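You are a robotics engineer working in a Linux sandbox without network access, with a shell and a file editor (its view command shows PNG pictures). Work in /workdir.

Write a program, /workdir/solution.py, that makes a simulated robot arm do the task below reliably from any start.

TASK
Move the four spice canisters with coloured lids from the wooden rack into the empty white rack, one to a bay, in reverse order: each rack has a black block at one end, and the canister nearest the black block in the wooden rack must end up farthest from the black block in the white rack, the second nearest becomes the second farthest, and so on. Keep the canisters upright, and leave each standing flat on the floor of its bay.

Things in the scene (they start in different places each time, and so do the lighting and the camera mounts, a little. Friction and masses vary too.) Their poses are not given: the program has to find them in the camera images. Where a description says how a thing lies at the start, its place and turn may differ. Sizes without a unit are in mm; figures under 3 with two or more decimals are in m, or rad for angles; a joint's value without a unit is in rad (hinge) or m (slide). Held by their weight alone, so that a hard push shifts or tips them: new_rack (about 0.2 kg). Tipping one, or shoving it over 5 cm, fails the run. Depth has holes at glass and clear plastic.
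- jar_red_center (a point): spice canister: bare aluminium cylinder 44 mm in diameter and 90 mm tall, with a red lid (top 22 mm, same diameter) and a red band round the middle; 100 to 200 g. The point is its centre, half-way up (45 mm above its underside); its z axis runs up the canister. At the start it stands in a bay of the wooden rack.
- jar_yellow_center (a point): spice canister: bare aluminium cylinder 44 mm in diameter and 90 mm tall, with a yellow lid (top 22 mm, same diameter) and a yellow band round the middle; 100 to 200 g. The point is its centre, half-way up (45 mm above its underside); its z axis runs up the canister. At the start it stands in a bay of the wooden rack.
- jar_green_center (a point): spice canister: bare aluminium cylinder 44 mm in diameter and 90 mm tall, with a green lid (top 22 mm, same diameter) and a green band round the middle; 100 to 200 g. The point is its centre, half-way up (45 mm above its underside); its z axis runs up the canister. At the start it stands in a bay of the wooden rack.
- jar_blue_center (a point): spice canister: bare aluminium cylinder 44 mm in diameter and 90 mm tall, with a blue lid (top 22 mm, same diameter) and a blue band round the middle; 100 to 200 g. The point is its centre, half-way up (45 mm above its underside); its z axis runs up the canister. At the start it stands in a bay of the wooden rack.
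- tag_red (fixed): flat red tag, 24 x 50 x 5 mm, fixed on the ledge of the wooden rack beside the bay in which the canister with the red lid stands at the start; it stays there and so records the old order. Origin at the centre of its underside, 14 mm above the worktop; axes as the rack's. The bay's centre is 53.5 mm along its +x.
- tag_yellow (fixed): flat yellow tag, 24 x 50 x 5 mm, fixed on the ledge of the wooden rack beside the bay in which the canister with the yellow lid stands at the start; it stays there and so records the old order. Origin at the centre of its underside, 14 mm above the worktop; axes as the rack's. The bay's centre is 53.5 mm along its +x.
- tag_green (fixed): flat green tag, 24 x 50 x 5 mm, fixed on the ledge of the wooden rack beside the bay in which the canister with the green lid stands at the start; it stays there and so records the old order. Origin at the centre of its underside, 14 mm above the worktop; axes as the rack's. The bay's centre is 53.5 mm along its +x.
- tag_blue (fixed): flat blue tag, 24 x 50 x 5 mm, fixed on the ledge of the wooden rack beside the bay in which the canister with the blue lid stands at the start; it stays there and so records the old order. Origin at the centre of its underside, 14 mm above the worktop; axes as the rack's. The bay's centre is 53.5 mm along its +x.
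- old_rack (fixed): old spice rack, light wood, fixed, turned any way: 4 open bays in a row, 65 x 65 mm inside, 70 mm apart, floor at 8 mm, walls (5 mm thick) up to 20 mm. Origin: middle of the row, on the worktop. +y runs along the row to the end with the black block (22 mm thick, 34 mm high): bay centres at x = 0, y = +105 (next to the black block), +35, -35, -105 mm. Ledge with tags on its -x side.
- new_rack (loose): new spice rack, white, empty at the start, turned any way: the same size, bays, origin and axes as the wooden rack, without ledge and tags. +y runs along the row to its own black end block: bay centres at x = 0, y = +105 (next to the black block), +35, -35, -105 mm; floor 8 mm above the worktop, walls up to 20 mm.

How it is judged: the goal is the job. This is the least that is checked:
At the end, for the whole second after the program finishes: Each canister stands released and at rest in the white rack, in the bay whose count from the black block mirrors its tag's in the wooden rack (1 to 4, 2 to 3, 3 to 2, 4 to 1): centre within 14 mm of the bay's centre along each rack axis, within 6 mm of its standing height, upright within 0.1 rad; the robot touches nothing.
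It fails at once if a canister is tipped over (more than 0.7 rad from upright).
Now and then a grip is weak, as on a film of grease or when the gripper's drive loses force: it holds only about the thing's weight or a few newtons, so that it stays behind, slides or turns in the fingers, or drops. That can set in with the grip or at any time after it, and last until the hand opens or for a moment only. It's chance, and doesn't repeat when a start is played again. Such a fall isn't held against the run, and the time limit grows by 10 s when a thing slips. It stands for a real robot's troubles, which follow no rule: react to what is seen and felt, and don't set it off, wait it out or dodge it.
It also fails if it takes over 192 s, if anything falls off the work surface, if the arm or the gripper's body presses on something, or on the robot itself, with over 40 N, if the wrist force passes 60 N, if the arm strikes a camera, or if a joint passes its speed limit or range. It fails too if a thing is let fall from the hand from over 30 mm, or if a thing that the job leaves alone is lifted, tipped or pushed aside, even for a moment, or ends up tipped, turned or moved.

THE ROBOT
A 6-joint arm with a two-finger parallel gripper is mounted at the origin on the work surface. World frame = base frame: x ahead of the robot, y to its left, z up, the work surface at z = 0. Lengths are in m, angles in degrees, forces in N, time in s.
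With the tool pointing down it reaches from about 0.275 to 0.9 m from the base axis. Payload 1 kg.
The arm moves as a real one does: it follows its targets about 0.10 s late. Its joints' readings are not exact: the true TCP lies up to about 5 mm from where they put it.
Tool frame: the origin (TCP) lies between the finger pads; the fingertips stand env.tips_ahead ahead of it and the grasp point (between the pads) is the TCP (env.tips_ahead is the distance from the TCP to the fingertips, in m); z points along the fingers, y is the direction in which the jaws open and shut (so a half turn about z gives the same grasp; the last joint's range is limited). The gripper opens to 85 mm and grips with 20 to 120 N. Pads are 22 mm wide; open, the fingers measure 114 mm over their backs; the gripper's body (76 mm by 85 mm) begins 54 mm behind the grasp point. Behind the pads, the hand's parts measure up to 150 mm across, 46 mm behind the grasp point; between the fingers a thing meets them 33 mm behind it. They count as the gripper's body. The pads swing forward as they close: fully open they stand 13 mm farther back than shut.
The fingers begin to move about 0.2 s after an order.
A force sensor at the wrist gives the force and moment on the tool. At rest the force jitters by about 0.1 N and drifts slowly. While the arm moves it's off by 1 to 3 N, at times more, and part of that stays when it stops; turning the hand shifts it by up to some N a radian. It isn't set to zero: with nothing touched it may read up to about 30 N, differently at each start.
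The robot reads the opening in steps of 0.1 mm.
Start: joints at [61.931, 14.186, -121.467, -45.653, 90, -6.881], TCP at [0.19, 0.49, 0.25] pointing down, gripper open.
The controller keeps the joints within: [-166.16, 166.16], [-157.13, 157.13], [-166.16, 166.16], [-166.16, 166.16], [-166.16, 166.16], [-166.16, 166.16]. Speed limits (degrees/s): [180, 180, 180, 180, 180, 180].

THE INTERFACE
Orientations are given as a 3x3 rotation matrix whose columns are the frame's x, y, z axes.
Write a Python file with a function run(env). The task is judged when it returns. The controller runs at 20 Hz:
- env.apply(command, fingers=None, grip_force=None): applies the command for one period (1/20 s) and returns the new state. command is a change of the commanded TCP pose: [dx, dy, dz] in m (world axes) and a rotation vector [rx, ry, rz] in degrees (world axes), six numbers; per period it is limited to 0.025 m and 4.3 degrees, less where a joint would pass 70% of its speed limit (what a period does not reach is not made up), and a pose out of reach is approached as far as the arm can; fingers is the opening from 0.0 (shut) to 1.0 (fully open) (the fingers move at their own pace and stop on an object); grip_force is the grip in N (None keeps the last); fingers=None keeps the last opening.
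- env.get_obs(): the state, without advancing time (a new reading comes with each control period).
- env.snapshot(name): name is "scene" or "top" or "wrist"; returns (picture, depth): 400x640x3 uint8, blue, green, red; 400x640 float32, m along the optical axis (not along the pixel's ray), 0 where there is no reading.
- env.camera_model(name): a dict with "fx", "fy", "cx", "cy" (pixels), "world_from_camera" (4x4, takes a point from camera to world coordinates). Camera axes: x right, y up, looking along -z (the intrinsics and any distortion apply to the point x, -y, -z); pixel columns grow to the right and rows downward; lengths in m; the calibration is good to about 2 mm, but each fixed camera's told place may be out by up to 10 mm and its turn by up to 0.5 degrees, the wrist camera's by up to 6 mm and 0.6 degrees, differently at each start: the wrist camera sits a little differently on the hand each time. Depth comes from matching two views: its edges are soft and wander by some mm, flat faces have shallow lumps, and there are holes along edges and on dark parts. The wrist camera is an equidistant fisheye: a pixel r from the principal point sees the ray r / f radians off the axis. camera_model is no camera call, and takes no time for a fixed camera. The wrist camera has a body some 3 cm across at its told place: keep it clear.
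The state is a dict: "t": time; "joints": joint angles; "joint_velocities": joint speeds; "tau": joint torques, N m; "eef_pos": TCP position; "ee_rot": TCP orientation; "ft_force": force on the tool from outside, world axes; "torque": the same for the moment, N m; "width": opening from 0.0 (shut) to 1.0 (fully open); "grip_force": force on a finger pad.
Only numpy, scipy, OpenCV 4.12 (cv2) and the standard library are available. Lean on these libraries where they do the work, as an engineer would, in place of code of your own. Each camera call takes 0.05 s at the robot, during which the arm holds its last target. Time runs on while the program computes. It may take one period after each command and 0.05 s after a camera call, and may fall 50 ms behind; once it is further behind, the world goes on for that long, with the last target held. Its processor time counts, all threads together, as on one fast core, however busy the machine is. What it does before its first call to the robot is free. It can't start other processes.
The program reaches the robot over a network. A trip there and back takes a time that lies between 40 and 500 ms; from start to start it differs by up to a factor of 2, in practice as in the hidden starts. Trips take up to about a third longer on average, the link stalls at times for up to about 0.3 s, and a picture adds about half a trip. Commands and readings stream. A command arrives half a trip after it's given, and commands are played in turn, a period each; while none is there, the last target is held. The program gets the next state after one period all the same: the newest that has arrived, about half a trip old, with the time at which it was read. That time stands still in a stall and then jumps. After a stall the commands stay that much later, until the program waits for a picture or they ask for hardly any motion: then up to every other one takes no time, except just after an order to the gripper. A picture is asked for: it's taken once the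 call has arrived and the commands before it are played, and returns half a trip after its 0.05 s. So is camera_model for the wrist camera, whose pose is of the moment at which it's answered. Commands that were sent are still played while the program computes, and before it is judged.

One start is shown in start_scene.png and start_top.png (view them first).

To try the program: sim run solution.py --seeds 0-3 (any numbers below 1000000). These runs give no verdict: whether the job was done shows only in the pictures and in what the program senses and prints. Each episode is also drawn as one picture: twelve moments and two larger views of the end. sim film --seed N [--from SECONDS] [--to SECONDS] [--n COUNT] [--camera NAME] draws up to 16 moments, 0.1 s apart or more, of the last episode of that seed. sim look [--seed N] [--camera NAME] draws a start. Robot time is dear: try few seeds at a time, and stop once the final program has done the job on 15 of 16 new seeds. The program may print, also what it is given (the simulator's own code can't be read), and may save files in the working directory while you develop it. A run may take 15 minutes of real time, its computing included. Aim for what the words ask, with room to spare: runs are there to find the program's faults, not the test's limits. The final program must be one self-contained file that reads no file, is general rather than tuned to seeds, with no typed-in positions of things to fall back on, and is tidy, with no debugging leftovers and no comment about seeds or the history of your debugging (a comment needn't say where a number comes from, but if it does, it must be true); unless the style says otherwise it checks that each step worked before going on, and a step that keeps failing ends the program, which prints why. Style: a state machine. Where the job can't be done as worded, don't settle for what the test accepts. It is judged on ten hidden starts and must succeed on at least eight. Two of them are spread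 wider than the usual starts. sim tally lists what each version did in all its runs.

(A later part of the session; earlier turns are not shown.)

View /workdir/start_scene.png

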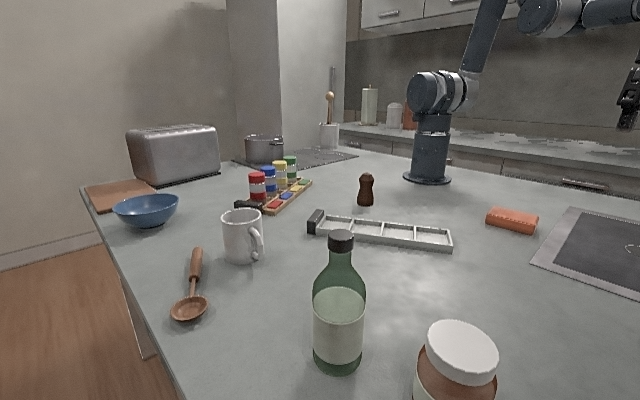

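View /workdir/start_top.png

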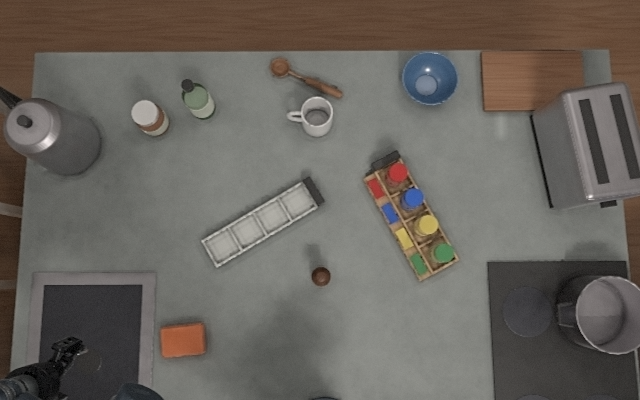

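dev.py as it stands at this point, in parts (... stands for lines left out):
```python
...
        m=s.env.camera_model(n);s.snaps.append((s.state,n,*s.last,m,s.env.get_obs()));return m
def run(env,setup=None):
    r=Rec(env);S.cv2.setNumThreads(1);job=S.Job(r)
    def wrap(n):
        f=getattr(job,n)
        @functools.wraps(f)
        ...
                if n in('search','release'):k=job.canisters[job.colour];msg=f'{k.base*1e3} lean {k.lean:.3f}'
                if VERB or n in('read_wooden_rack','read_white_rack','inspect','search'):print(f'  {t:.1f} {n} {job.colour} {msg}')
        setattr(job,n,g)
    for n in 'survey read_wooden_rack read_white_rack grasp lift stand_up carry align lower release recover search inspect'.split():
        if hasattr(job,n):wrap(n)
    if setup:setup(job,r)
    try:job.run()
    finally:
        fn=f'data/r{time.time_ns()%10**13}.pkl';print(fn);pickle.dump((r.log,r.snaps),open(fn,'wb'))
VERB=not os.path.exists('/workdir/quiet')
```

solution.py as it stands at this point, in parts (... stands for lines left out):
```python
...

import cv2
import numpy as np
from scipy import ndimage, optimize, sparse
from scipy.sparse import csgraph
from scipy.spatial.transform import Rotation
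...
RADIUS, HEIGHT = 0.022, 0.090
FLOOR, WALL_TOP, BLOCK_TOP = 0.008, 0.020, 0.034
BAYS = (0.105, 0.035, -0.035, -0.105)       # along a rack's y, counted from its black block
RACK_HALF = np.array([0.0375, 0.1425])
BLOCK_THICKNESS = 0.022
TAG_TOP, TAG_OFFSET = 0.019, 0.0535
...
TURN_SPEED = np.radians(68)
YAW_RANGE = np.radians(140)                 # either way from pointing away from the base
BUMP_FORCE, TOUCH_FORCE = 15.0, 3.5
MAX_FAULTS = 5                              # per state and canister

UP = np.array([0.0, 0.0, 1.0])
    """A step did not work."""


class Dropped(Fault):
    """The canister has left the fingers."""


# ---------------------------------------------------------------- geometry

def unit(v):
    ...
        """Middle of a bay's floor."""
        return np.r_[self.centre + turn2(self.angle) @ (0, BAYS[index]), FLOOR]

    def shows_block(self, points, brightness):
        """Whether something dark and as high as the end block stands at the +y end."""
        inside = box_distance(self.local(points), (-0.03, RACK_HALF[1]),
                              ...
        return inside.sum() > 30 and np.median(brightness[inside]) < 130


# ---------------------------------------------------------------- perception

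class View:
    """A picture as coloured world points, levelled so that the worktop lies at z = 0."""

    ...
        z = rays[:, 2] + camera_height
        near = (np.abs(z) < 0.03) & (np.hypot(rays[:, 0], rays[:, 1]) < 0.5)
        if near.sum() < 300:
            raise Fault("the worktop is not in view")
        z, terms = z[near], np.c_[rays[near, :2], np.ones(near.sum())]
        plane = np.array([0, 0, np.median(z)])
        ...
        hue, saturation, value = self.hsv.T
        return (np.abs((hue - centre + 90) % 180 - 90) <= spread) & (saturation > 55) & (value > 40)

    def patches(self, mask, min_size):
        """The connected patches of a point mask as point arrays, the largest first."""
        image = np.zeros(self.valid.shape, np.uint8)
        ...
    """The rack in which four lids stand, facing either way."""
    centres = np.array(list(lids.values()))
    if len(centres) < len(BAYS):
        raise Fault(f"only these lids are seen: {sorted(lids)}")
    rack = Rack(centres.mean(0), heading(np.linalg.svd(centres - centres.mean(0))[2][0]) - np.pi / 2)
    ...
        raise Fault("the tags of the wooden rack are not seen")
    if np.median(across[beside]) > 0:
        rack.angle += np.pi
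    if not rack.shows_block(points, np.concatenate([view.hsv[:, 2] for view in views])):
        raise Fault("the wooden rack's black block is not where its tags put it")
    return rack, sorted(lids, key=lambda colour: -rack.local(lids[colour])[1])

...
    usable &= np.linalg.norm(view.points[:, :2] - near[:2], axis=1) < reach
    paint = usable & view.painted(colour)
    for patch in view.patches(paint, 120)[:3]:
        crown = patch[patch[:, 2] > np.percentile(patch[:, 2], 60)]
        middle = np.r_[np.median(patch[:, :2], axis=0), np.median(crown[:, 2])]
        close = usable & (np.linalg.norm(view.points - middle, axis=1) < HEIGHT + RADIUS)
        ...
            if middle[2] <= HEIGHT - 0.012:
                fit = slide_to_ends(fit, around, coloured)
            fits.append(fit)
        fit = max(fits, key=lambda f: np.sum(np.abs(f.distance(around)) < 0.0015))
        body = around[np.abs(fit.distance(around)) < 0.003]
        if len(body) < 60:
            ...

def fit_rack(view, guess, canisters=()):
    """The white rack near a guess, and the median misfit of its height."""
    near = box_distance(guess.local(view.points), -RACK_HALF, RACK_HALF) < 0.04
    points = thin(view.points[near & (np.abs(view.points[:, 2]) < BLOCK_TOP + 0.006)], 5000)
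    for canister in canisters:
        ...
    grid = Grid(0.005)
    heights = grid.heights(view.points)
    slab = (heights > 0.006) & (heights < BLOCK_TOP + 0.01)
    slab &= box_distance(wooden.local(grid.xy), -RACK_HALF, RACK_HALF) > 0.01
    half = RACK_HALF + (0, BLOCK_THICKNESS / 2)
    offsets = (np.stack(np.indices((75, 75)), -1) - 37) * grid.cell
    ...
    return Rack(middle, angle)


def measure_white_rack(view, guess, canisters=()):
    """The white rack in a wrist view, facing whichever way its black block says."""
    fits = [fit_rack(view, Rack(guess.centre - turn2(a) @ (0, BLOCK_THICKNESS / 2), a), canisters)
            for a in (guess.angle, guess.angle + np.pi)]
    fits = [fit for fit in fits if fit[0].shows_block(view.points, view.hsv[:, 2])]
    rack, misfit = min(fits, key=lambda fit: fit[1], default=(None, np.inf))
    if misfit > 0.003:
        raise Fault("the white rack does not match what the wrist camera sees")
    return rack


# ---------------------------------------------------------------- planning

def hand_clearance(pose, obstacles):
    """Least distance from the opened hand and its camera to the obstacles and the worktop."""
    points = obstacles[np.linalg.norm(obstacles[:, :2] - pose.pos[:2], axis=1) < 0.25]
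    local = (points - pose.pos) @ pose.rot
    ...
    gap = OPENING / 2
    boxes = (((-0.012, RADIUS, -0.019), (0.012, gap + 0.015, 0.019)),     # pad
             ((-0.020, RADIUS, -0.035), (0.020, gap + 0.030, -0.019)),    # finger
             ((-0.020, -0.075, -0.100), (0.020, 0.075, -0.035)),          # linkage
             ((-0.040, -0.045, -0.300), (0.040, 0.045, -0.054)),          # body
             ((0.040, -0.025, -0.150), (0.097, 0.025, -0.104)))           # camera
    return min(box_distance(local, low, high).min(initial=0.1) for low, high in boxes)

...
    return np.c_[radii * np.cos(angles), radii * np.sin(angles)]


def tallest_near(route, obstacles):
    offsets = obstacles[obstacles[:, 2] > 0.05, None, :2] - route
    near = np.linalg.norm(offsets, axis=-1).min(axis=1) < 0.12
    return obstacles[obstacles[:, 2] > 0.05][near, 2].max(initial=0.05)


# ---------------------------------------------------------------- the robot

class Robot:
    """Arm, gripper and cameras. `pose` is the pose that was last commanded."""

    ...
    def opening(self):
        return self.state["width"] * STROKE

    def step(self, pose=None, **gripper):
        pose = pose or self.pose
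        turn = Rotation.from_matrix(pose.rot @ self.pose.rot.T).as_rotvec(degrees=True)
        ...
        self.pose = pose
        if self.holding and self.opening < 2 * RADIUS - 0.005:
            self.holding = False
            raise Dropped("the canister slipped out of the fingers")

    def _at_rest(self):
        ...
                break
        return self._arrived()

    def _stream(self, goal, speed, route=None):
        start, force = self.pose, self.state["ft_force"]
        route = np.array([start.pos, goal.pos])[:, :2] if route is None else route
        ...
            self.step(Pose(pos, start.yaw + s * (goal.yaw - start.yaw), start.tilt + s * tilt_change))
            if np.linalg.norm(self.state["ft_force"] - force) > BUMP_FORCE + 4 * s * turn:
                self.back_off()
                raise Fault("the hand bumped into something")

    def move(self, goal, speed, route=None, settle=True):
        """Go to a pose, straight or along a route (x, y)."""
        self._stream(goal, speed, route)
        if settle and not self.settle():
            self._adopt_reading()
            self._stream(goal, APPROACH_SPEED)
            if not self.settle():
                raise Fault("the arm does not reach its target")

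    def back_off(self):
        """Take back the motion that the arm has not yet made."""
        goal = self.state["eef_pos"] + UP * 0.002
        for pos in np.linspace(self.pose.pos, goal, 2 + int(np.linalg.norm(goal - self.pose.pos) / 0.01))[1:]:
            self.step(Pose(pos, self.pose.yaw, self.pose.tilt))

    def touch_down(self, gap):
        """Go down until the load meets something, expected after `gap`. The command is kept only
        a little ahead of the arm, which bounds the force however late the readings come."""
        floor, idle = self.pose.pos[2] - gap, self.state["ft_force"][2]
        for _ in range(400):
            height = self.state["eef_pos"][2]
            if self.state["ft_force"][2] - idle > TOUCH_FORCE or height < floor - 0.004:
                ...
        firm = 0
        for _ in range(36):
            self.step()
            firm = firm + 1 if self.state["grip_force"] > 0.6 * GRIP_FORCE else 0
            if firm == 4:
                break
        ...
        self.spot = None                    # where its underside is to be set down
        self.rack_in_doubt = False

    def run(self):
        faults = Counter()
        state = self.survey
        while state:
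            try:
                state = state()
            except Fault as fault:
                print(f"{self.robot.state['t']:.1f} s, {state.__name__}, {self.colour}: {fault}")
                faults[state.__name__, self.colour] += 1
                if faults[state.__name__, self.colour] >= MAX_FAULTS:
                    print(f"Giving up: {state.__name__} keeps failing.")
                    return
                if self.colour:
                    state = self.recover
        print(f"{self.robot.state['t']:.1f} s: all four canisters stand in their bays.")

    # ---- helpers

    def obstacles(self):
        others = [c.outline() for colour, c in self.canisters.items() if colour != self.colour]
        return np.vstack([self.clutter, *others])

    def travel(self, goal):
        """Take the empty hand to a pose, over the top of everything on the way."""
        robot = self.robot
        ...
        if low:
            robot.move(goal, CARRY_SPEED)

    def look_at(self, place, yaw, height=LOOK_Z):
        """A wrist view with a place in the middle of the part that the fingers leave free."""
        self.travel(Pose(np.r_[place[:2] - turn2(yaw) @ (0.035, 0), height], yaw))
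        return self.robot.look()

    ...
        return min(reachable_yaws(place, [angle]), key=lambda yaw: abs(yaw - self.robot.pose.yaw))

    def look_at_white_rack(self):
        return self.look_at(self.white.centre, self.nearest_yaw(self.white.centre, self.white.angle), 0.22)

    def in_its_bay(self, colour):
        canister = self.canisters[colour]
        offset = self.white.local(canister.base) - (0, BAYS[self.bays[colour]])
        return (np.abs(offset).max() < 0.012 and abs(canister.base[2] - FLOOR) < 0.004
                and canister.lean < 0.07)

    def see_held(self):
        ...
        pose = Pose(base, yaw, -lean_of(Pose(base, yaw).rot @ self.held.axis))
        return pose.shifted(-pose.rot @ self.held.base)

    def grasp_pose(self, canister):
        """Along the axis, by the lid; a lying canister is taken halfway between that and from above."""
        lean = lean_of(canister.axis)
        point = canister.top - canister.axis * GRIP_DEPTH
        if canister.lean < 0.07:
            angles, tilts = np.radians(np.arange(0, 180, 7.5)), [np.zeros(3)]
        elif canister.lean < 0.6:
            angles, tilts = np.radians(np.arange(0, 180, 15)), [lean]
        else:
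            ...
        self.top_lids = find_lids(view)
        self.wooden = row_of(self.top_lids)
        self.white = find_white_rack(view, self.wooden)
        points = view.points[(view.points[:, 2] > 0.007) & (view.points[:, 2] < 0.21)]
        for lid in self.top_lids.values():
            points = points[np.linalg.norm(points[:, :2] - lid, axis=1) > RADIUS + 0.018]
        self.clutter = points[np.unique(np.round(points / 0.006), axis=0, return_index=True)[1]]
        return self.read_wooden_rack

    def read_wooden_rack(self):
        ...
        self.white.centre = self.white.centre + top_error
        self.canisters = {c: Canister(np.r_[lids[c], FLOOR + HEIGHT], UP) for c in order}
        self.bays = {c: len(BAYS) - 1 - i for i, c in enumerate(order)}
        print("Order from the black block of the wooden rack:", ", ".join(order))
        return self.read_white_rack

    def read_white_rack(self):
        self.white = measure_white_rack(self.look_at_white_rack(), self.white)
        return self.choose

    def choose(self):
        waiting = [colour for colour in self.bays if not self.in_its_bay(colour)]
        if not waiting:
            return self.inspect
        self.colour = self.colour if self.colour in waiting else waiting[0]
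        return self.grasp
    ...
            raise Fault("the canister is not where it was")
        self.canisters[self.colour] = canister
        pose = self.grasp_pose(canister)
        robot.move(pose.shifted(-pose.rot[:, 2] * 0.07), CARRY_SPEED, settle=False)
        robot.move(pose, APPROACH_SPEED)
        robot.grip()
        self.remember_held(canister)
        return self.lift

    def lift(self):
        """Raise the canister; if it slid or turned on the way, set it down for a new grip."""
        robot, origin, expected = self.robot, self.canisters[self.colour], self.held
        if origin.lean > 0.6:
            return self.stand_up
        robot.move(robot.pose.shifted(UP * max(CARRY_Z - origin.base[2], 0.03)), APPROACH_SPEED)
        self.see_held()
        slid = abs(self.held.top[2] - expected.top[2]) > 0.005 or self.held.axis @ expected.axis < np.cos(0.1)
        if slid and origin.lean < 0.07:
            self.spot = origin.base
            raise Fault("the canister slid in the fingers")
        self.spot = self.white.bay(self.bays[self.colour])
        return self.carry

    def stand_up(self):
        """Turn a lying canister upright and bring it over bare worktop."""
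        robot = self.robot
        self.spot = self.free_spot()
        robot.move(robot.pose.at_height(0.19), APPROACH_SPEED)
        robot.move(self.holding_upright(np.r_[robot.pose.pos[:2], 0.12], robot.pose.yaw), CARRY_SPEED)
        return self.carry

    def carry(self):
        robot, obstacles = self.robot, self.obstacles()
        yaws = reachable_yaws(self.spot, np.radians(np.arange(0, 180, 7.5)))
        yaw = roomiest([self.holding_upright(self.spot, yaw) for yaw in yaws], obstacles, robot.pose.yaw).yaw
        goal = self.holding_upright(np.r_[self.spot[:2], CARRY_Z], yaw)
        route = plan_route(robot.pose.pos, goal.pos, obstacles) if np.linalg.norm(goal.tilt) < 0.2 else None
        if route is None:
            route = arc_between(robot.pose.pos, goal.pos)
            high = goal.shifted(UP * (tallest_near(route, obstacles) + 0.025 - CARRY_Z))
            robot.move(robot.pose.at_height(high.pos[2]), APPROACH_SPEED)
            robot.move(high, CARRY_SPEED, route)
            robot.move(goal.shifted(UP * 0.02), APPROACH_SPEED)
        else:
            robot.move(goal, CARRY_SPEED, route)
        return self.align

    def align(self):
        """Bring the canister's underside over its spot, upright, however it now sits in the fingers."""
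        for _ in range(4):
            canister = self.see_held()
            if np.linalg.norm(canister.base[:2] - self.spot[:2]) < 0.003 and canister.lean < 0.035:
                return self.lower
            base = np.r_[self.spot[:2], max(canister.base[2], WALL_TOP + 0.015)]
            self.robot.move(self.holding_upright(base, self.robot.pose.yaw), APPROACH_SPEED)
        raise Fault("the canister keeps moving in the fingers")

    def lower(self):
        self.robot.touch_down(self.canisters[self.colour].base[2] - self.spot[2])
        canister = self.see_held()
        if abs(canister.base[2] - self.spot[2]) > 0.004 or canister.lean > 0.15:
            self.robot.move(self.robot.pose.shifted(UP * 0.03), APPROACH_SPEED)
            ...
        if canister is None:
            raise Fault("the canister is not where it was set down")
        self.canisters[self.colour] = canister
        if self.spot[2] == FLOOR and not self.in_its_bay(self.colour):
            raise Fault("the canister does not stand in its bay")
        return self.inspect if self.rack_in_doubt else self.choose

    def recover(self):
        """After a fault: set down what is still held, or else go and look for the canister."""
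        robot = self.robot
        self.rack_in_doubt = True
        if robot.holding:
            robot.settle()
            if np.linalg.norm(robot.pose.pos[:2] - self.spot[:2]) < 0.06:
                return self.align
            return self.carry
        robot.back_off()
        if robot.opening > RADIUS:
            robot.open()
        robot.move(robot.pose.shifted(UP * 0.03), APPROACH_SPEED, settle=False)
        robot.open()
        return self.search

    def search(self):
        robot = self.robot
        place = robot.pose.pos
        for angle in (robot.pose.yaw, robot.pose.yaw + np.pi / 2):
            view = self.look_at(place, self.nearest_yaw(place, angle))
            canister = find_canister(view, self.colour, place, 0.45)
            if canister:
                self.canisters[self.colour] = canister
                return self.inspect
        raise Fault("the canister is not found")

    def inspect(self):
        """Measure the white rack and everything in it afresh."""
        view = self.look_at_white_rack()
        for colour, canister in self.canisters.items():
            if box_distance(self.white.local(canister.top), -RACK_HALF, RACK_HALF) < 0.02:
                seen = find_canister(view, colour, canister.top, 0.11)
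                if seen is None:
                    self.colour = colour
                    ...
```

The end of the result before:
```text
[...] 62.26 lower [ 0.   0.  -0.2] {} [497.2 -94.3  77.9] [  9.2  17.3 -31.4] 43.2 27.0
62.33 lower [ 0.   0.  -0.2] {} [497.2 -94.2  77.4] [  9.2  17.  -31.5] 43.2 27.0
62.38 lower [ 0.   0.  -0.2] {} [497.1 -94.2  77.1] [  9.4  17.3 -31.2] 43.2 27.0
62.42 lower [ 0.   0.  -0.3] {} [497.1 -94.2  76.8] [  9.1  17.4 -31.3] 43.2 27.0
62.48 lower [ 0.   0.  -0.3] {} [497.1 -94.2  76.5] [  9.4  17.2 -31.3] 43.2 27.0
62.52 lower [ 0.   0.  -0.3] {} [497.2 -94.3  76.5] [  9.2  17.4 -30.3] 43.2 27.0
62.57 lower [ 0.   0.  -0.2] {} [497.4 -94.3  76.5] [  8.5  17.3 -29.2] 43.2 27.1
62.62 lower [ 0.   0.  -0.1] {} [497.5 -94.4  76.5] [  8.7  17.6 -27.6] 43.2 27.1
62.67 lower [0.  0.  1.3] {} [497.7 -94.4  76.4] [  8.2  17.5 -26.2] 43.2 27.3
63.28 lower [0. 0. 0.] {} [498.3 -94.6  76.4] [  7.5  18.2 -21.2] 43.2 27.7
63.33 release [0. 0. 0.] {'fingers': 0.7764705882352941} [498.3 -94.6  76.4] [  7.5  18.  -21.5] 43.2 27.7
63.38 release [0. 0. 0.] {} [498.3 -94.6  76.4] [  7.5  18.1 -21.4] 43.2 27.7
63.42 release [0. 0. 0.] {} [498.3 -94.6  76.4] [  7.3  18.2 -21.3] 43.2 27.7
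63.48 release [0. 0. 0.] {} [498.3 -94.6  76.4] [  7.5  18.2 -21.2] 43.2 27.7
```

```bash
cd /workdir; python3 - <<'E'
s=open('solution.py').read()
def rep(a,b):
    global s
    assert s.count(a)==1,(s.count(a),a)
    s=s.replace(a,b)
def between(a,b,new):
    global s
    i=s.index(a);j=s.index(b,i)
    s=s[:i]+new+s[j:]
rep("MAX_FAULTS = 5                              # per state and canister","MAX_TRIES = 7                               # per state and canister")
rep('''

class Dropped(Fault):
    """The canister has left the fingers."""
''','')
rep('raise Dropped(','raise Fault(')
rep("RACK_HALF = np","UPRIGHT, LYING = 0.07, 0.6                  # a canister's lean: at most, at least\nRACK_HALF = np")
between("    def shows_block","\n\n# ---------------------------------------------------------------- perception",'''    def edge_distance(self, points):
        return box_distance(self.local(points), -RACK_HALF, RACK_HALF)

    def block_brightness(self, views):
        """How bright the block at the +y end is; infinite if no block is seen there."""
        points = np.vstack([view.points for view in views])
        level = np.abs(points[:, 2] - BLOCK_TOP) < 0.006
        inside = box_distance(self.local(points[level]), (-0.03, RACK_HALF[1]),
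                              (0.03, RACK_HALF[1] + BLOCK_THICKNESS)) < 0.003
        brightness = np.concatenate([view.hsv[:, 2] for view in views])[level][inside]
        return np.median(brightness) if len(brightness) > 60 else np.inf
''')
rep('''    if not rack.shows_block(points, np.concatenate([view.hsv[:, 2] for view in views])):
''','''    if rack.block_brightness(views) == np.inf:
''')
rep('''    fits = [fit for fit in fits if fit[0].shows_block(view.points, view.hsv[:, 2])]
    rack, misfit = min(fits, key=lambda fit: fit[1], default=(None, np.inf))
    if misfit > 0.003:
        raise Fault("the white rack does not match what the wrist camera sees")
    return rack
''','''    rack, misfit = min(fits, key=lambda fit: fit[0].block_brightness([view]))
    if misfit > 0.003 or rack.block_brightness([view]) == np.inf:
        raise Fault("the white rack does not match what the wrist camera sees")
    return rack
''')
rep("def measure_white_rack(view, guess, canisters=()):","def measure_white_rack(view, guess):")
rep("(0, BLOCK_THICKNESS / 2), a), canisters)","(0, BLOCK_THICKNESS / 2), a))")
rep("box_distance(guess.local(view.points), -RACK_HALF, RACK_HALF)","guess.edge_distance(view.points)")
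rep("box_distance(wooden.local(grid.xy), -RACK_HALF, RACK_HALF)","wooden.edge_distance(grid.xy)")
rep("box_distance(self.white.local(canister.top), -RACK_HALF, RACK_HALF)","self.white.edge_distance(canister.top)")
rep('''    def patches(self''','''    def solid(self, min_count):
        """What stands on the worktop, below the hand: one point for each well-filled voxel."""
        points = self.points[(self.points[:, 2] > 0.007) & (self.points[:, 2] < 0.21)]
        voxels = np.round(points / 0.006).astype(np.int64) @ (1 << 40, 1 << 20, 1)
        _, first, count = np.unique(voxels, return_index=True, return_counts=True)
        return points[first[count >= min_count]]

    def patches(self''')
between("        crown = patch[","        fit = max(fits",'''        close = usable & (np.linalg.norm(view.points - np.median(patch, axis=0), axis=1) < HEIGHT)
        around, coloured = thin(view.points[close], 4000), thin(view.points[close & paint], 500)
        middle = np.r_[np.median(patch[:, :2], axis=0), np.percentile(coloured[:, 2], 85)]
        fits = [fit_canister(coloured, Canister(middle, UP))]
        if fits[0].lean > LYING or middle[2] < HEIGHT - 0.008:
            for angle in np.arange(6) * np.pi / 3:
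                axis = np.array([np.cos(angle), np.sin(angle), 0])
                fit = fit_canister(coloured, Canister(middle + (axis - UP) * RADIUS, axis))
                fits.append(slide_to_ends(fit, around, coloured))
''')
rep("((-0.020, -0.075, -0.100)","((-0.020, -0.075, -0.170)")
rep("((0.040, -0.025, -0.150)","((0.040, -0.025, -0.220)")
rep('"""Least distance from the opened hand and its camera to the obstacles and the worktop."""','"""Least distance to the obstacles from the opened hand and its camera, on their way to a pose."""')
between("def tallest_near","\n\n# ---------------------------------------------------------------- the robot",'''def tallest_near(route, obstacles):
    tall = obstacles[obstacles[:, 2] > 0.05]
    return tall[spatial.KDTree(route).query(tall[:, :2])[0] < 0.12, 2].max(initial=0.05)
''')
rep("optimize, sparse","optimize, sparse, spatial")
rep('''    def step(self''','''    def grip_is_weak(self):
        return self.state["grip_force"] < 0.5 * GRIP_FORCE

    def step(self''')
rep('firm = firm + 1 if self.state["grip_force"] > 0.6 * GRIP_FORCE else 0','firm = 0 if self.grip_is_weak() else firm + 1')
rep("def _stream(self, goal, speed, route=None):","def _stream(self, goal, speed, route=None, until=None):")
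between('''                raise Fault("the hand bumped''',"    def touch_down",'''                raise Fault("the hand bumped into something")
            if until and until():
                return

    def move(self, goal, speed, route=None, until=None, settle=True):
        """Go to a pose, straight or along a route (x, y); stop short once `until()` is true."""
        self._stream(goal, speed, route, until)
        if settle and not self.settle():
            goal = self.pose
            self._adopt_reading()
            self._stream(goal, APPROACH_SPEED)
            if not self.settle():
                raise Fault("the arm does not reach its target")

    def back_off(self):
        """Take back the motion that the arm has not yet made, unless it is upwards."""
        goal = self.state["eef_pos"] + UP * 0.003
        goal[2] = max(goal[2], self.pose.pos[2])
        for pos in np.linspace(self.pose.pos, goal, 2 + int(np.linalg.norm(goal - self.pose.pos) / 0.01))[1:]:
            self.step(Pose(pos, self.pose.yaw, self.pose.tilt))

''')
between("    def run(self):","    # ---- helpers",'''    def run(self):
        tries = Counter()
        state, trouble = self.survey, "the canister keeps missing its bay"
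        while state:
            tries[state, self.colour] += 1
            if tries[state, self.colour] > MAX_TRIES:
                print(f"Giving up after {MAX_TRIES} tries of {state.__name__}: {trouble}.")
                return
            try:
                state = state()
            except Fault as fault:
                trouble = str(fault)
                print(f"{self.robot.state['t']:.1f} s, {state.__name__}, {self.colour or 'racks'}: {fault}")
                if self.colour:
                    state = self.recover
        print(f"{self.robot.state['t']:.1f} s: all four canisters stand in their bays.")

''')
rep('''    def travel(self''','''    def add_clutter(self, view):
        points = view.solid(8)
        for canister in self.canisters.values():
            points = points[canister.distance(points) > 0.012]
        self.clutter = np.vstack([self.clutter, points])

    def travel(self''')
rep("and canister.lean < 0.07)","and canister.lean < UPRIGHT)")
rep("if canister.lean < 0.07:","if canister.lean < UPRIGHT:")
rep("elif canister.lean < 0.6:","elif canister.lean < LYING:")
between("        points = view.points[(view.points[:, 2] > 0.007) & (view.points[:, 2] < 0.21)]\n        for lid","        return self.read_wooden_rack",'''        self.clutter = view.solid(1)
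        for lid in self.top_lids.values():
            self.clutter = self.clutter[np.linalg.norm(self.clutter[:, :2] - lid, axis=1) > RADIUS + 0.018]
''')
rep('''        print("Order from''','''        for view in views:
            self.add_clutter(view)
        print("Order from''')
rep('''        self.white = measure_white_rack(self.look_at_white_rack(), self.white)
''','''        view = self.look_at_white_rack()
        self.white = measure_white_rack(view, self.white)
        self.add_clutter(view)
''')
rep("self.white.angle), 0.22)","self.white.angle))")
rep("def look_at(self, place, yaw, height=LOOK_Z):","def look_at(self, place, yaw):")
rep("(0.035, 0), height]","(0.035, 0), LOOK_Z]")
rep('''        robot.move(pose.shifted(-pose.rot[:, 2] * 0.07), CARRY_SPEED, settle=False)
''','''        before = pose.shifted(-pose.rot[:, 2] * 0.06)
        if np.any(pose.tilt) or abs(pose.yaw - robot.pose.yaw) > 0.3:
            robot.move(before.at_height(robot.pose.pos[2]), CARRY_SPEED, settle=False)
        robot.move(before, CARRY_SPEED, settle=False)
''')
between("    def lift(self)","    def align(self)",'''    def lift(self):
        """Raise the canister; if the grip fails or it slides on the way, set it down for a new grip."""
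        robot, origin, expected = self.robot, self.canisters[self.colour], self.held
        if origin.lean > LYING:
            return self.stand_up
        can_go_back = origin.lean < UPRIGHT
        self.spot = origin.base if can_go_back else self.free_spot()
        robot.move(robot.pose.shifted(UP * max(CARRY_Z - origin.base[2], 0.03)), APPROACH_SPEED,
                   until=lambda: can_go_back and robot.grip_is_weak())
        canister = self.see_held()
        slid = abs(self.held.top[2] - expected.top[2]) > 0.005 or self.held.axis @ expected.axis < np.cos(0.1)
        if can_go_back and (slid or robot.grip_is_weak() or canister.base[2] < CARRY_Z - 0.01):
            raise Fault("the grip gave way")
        self.spot = self.white.bay(self.bays[self.colour])
        return self.carry

    def stand_up(self):
        """Turn a lying canister upright, to be set down on bare worktop and gripped anew."""
        robot = self.robot
        self.spot = self.free_spot()
        robot.move(robot.pose.at_height(0.19), APPROACH_SPEED, settle=False)
        robot.move(self.holding_upright(np.r_[robot.pose.pos[:2], 0.12], robot.pose.yaw), CARRY_SPEED)
        return self.carry_high

    def carry(self):
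        """Carry the canister low, between things. If the grip weakens, stop over bare worktop."""
        robot, obstacles, goal = self.robot, self.obstacles(), self.pose_over_spot()
        route = plan_route(robot.pose.pos, goal.pos, obstacles)
        if route is None or np.linalg.norm(goal.tilt) > 0.2:
            return self.carry_high
        things = spatial.KDTree(obstacles[:, :2])
        robot.move(goal, CARRY_SPEED, route,
                   until=lambda: robot.grip_is_weak() and things.query(robot.pose.pos[:2])[0] > 0.07)
        if np.linalg.norm(robot.pose.pos - goal.pos) > 0.02:
            self.spot = np.r_[robot.pose.pos[:2], 0]
            raise Fault("the grip gave way")
        return self.align

    def carry_high(self):
        """Carry the canister over the top of everything."""
        robot, goal = self.robot, self.pose_over_spot()
        route = arc_between(robot.pose.pos, goal.pos)
        high = goal.shifted(UP * (tallest_near(route, self.obstacles()) + 0.025 - CARRY_Z))
        if robot.pose.pos[2] < high.pos[2]:
            robot.move(robot.pose.at_height(high.pos[2]), APPROACH_SPEED, settle=False)
        robot.move(high, CARRY_SPEED, route)
        self.see_held()
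        robot.move(self.holding_upright(np.r_[self.spot[:2], CARRY_Z], goal.yaw), APPROACH_SPEED)
        return self.align

''')
rep('''    def grasp_pose(self''','''    def pose_over_spot(self):
        """The carrying pose over the spot, turned to leave the hand room once it is down."""
        yaws = reachable_yaws(self.spot, np.radians(np.arange(0, 180, 7.5)))
        down = roomiest([self.holding_upright(self.spot, yaw) for yaw in yaws],
                        self.obstacles(), self.robot.pose.yaw)
        return down.shifted(UP * (CARRY_Z - self.spot[2]))

    def grasp_pose(self''')
rep('''        if self.spot[2] == FLOOR and not self.in_its_bay(self.colour):
            raise Fault("the canister does not stand in its bay")
        return self.inspect if self.rack_in_doubt else self.choose
''','''        return self.choose
''')
rep('''        if not waiting:
''','''        if self.rack_in_doubt or not waiting:
''')
between("    def recover(self)","    def inspect(self)",'''    def recover(self):
        """After a fault: set down what is still held, or else go and look for the canister."""
        robot = self.robot
        self.rack_in_doubt |= self.white.edge_distance(robot.pose.pos) < 0.06
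        if robot.holding:
            robot.settle()
            return self.align if np.linalg.norm(robot.pose.pos[:2] - self.spot[:2]) < 0.04 else self.carry_high
        if robot.opening > 2 * RADIUS - 0.002:
            robot.open()
        else:
            robot.step(robot.pose.shifted(UP * 0.008))
        robot.move(robot.pose.shifted(-robot.pose.rot[:, 2] * 0.04), CARRY_SPEED, settle=False)
        robot.open()
        return self.search

    def search(self):
        """Look for the canister where it was last, then all over the reach of the arm."""
        here, yaw = self.robot.pose.pos, self.robot.pose.yaw
        looks = [(here, yaw), (here, yaw + np.pi / 2)]
        looks += [(turn2(angle) @ (0.55, 0), angle + np.pi / 2) for angle in np.radians((-45, -15, 15, 45))]
        for place, angle in looks:
            canister = find_canister(self.look_at(place, self.nearest_yaw(place, angle)), self.colour, place, 0.35)
            if canister:
                self.canisters[self.colour] = canister
                return self.choose
        raise Fault("the canister is not found")

''')
open('solution.py','w').write(s)
s=open('dev.py').read()
s=s.replace("carry align","carry carry_high align")
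s=s.replace("    def wrap(n):","""    ro=S.roomiest;rooms=[]
    def ro2(p,o,y):
        k=ro(p,o,y);rooms.append(S.hand_clearance(k,o)*1e3);return k
    S.roomiest=ro2
    def wrap(n):""").replace("j6 {job","room {rooms[-1]:.0f} j6 {job").replace("print(fn);","print(fn,'min room',min(rooms,default=0));")
open('dev.py','w').write(s)
E
cat > inj.py <<'E'
import sys,os;sys.path.insert(0,'/workdir')
import dev,numpy as np
# development only: open the fingers briefly at chosen moments of a carry to test the recovery
def run(env):
    def setup(job,r):
        st=dict(n=0,k=0,done=set())
        def hook(c,k):
            p=job.robot.pose.pos
            if st['k']:
                st['k']-=1
                if st['k']==0:k=dict(fingers=0.)
            elif r.state=='carry' and job.colour not in st['done']:
                i=len(st['done'])
                d=job.white.edge_distance(p)
                if (i==0 and d<.0) or (i==1 and d>.08 and job.wooden.edge_distance(p)>.07) or (i==2 and d<.035):
                    st['done'].add(job.colour);st['k']=4;k=dict(fingers=.6)
            return c,k
        r.hook=hook
    dev.run(env,setup)
E
time sim run inj.py --seeds 2-3
```

```text
seed 2: ran (55.63 s, 3.0 s of it while the program computed)
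  peaks (forces smoothed over 0.04 s; joint_speed as a share of its limit): {'wrist_N': 3.97, 'joint_speed': 0.43}
  printed:
      0.0 survey None 
    Order from the black block of the wooden rack: green, red, blue, yellow
      9.9 read_wooden_rack None cam [ 5.1 -2.2  0. ]
      13.8 read_white_rack None [ 561.1 -209.3] 199.9
      21.4 grasp green dF[1.3 5.  1.6] z0.076 room 24 j6 -103
      23.7 lift green [ -0.4   0.1 -21.6] [0.2 0.1] dF[1.  1.1 3.4]
      26.7 carry green dF[1.7 2.3 1.6] z0.134 room 38 j6 -131
    26.7 s, carry, green: the canister slipped out of the fingers
      28.4 recover green 
      29.4 search green [492.  -92.7  45.5] lean 1.857
      32.6 inspect green [ 560.8 -208.9] 199.8 green[ 25.3 -27.6]z45.5 l1.857  red[-109.5 -377.9]z8.0 l0.000  blue[ -89.3 -516.9]z8.0 l0.000  yellow[ -79.8 -652.5]z8.0 l0.000
      34.9 grasp green dF[2.  1.7 1.5] z0.160 room 12 j6 -47
    34.9 s, grasp, green: there is no room for the hand
      36.4 recover green 
      37.4 search green [457.7  -2.5  21. ] lean 1.570
      37.4 grasp green dF[0. 0. 0.] z0.250 room 12 j6 -51
    37.4 s, grasp, green: there is no room for the hand
      39.0 recover green 
      40.1 search green [457.4  -3.   21.4] lean 1.576
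      40.1 grasp green dF[0. 0. 0.] z0.250 room 12 j6 -55
    40.1 s, grasp, green: there is no room for the hand
      41.8 recover green 
      42.9 search green [457.8  -2.9  20.7] lean 1.564
      42.9 grasp green dF[0. 0. 0.] z0.250 room 12 j6 -60
    42.9 s, grasp, green: there is no room for the hand
      44.5 recover green 
      45.6 search green [454.8  -3.3  21.3] lean 1.575
      45.6 grasp green dF[0. 0. 0.] z0.250 room 12 j6 -65
    45.6 s, grasp, green: there is no room for the hand
      47.1 recover green 
      48.2 search green [408.2 -37.8  21.4] lean 1.579
      50.5 grasp green dF[0.8 1.2 1.3] z0.160 room 7 j6 -55
    50.5 s, grasp, green: there is no room for the hand
      52.2 recover green 
      53.3 search green [458.2  -2.8  21. ] lean 1.569
    Giving up after 7 tries of choose: there is no room for the hand.
    data/r6610118754480.pkl min room 6.964721379617328
seed 3: stopped at 53.99 s: the arm or the gripper's body pressed on something with over 40 N (arm forearm on salt_mill_c1) (53.99 s, 1.88 s of it while the program computed)
  peaks (forces smoothed over 0.04 s; joint_speed as a share of its limit): {'wrist_N': 2.81, 'joint_speed': 0.67}
  printed:
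      0.0 survey None 
    Order from the black block of the wooden rack: red, blue, yellow, green
      11.5 read_wooden_rack None cam [-0.2 -2.9  0. ]
      14.1 read_white_rack None [565.2 107.4] 237.9
      21.4 grasp red dF[1.9 1.3 1.7] z0.076 room 26 j6 73
      23.9 lift red [  0.5  -0.2 -21.9] [0.5 0.2] dF[1.6 0.8 3.3]
      26.1 carry red dF[1.5 1.4 4. ] z0.134 room 38 j6 93
    26.1 s, carry, red: the canister slipped out of the fingers
      27.7 recover red 
      28.9 search red [488.  211.9  21.4] lean 1.571
      31.3 inspect red [563.6 105.7] 238.4 red[-50.7 -15.1]z21.4 l1.571  blue[189.8  85.5]z8.0 l0.000  yellow[226.   79.1]z8.0 l0.000  green[260.6  65.8]z8.0 l0.000
      41.1 grasp red dF[1.3 1.2 1.3] z0.028 room 27 j6 -17
      41.1 lift red [18.3 -0.  -8.5] [40.4  0. ] dF[0. 0. 0.]
      46.3 stand_up red 
      49.2 carry_high red 
      50.1 align red [19.  -0.1 -7.8] [40.6 -0.4] dF[0. 0. 0.]
      53.8 lower red [19.  -0.1 -7.8] [40.6 -0.4] dF[0.6 1.4 0.7]
    data/r6610783811404.pkl min room 25.6263907097475
seed 2 drawn, picture: /workdir/pics/film_9_2.png
seed 3 drawn, picture: /workdir/pics/film_9_3.png
2 run

real	1m20.770s
user	0m0.039s
sys	0m0.003s
```

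View /workdir/pics/film_9_2.png

View /workdir/pics/film_9_3.png

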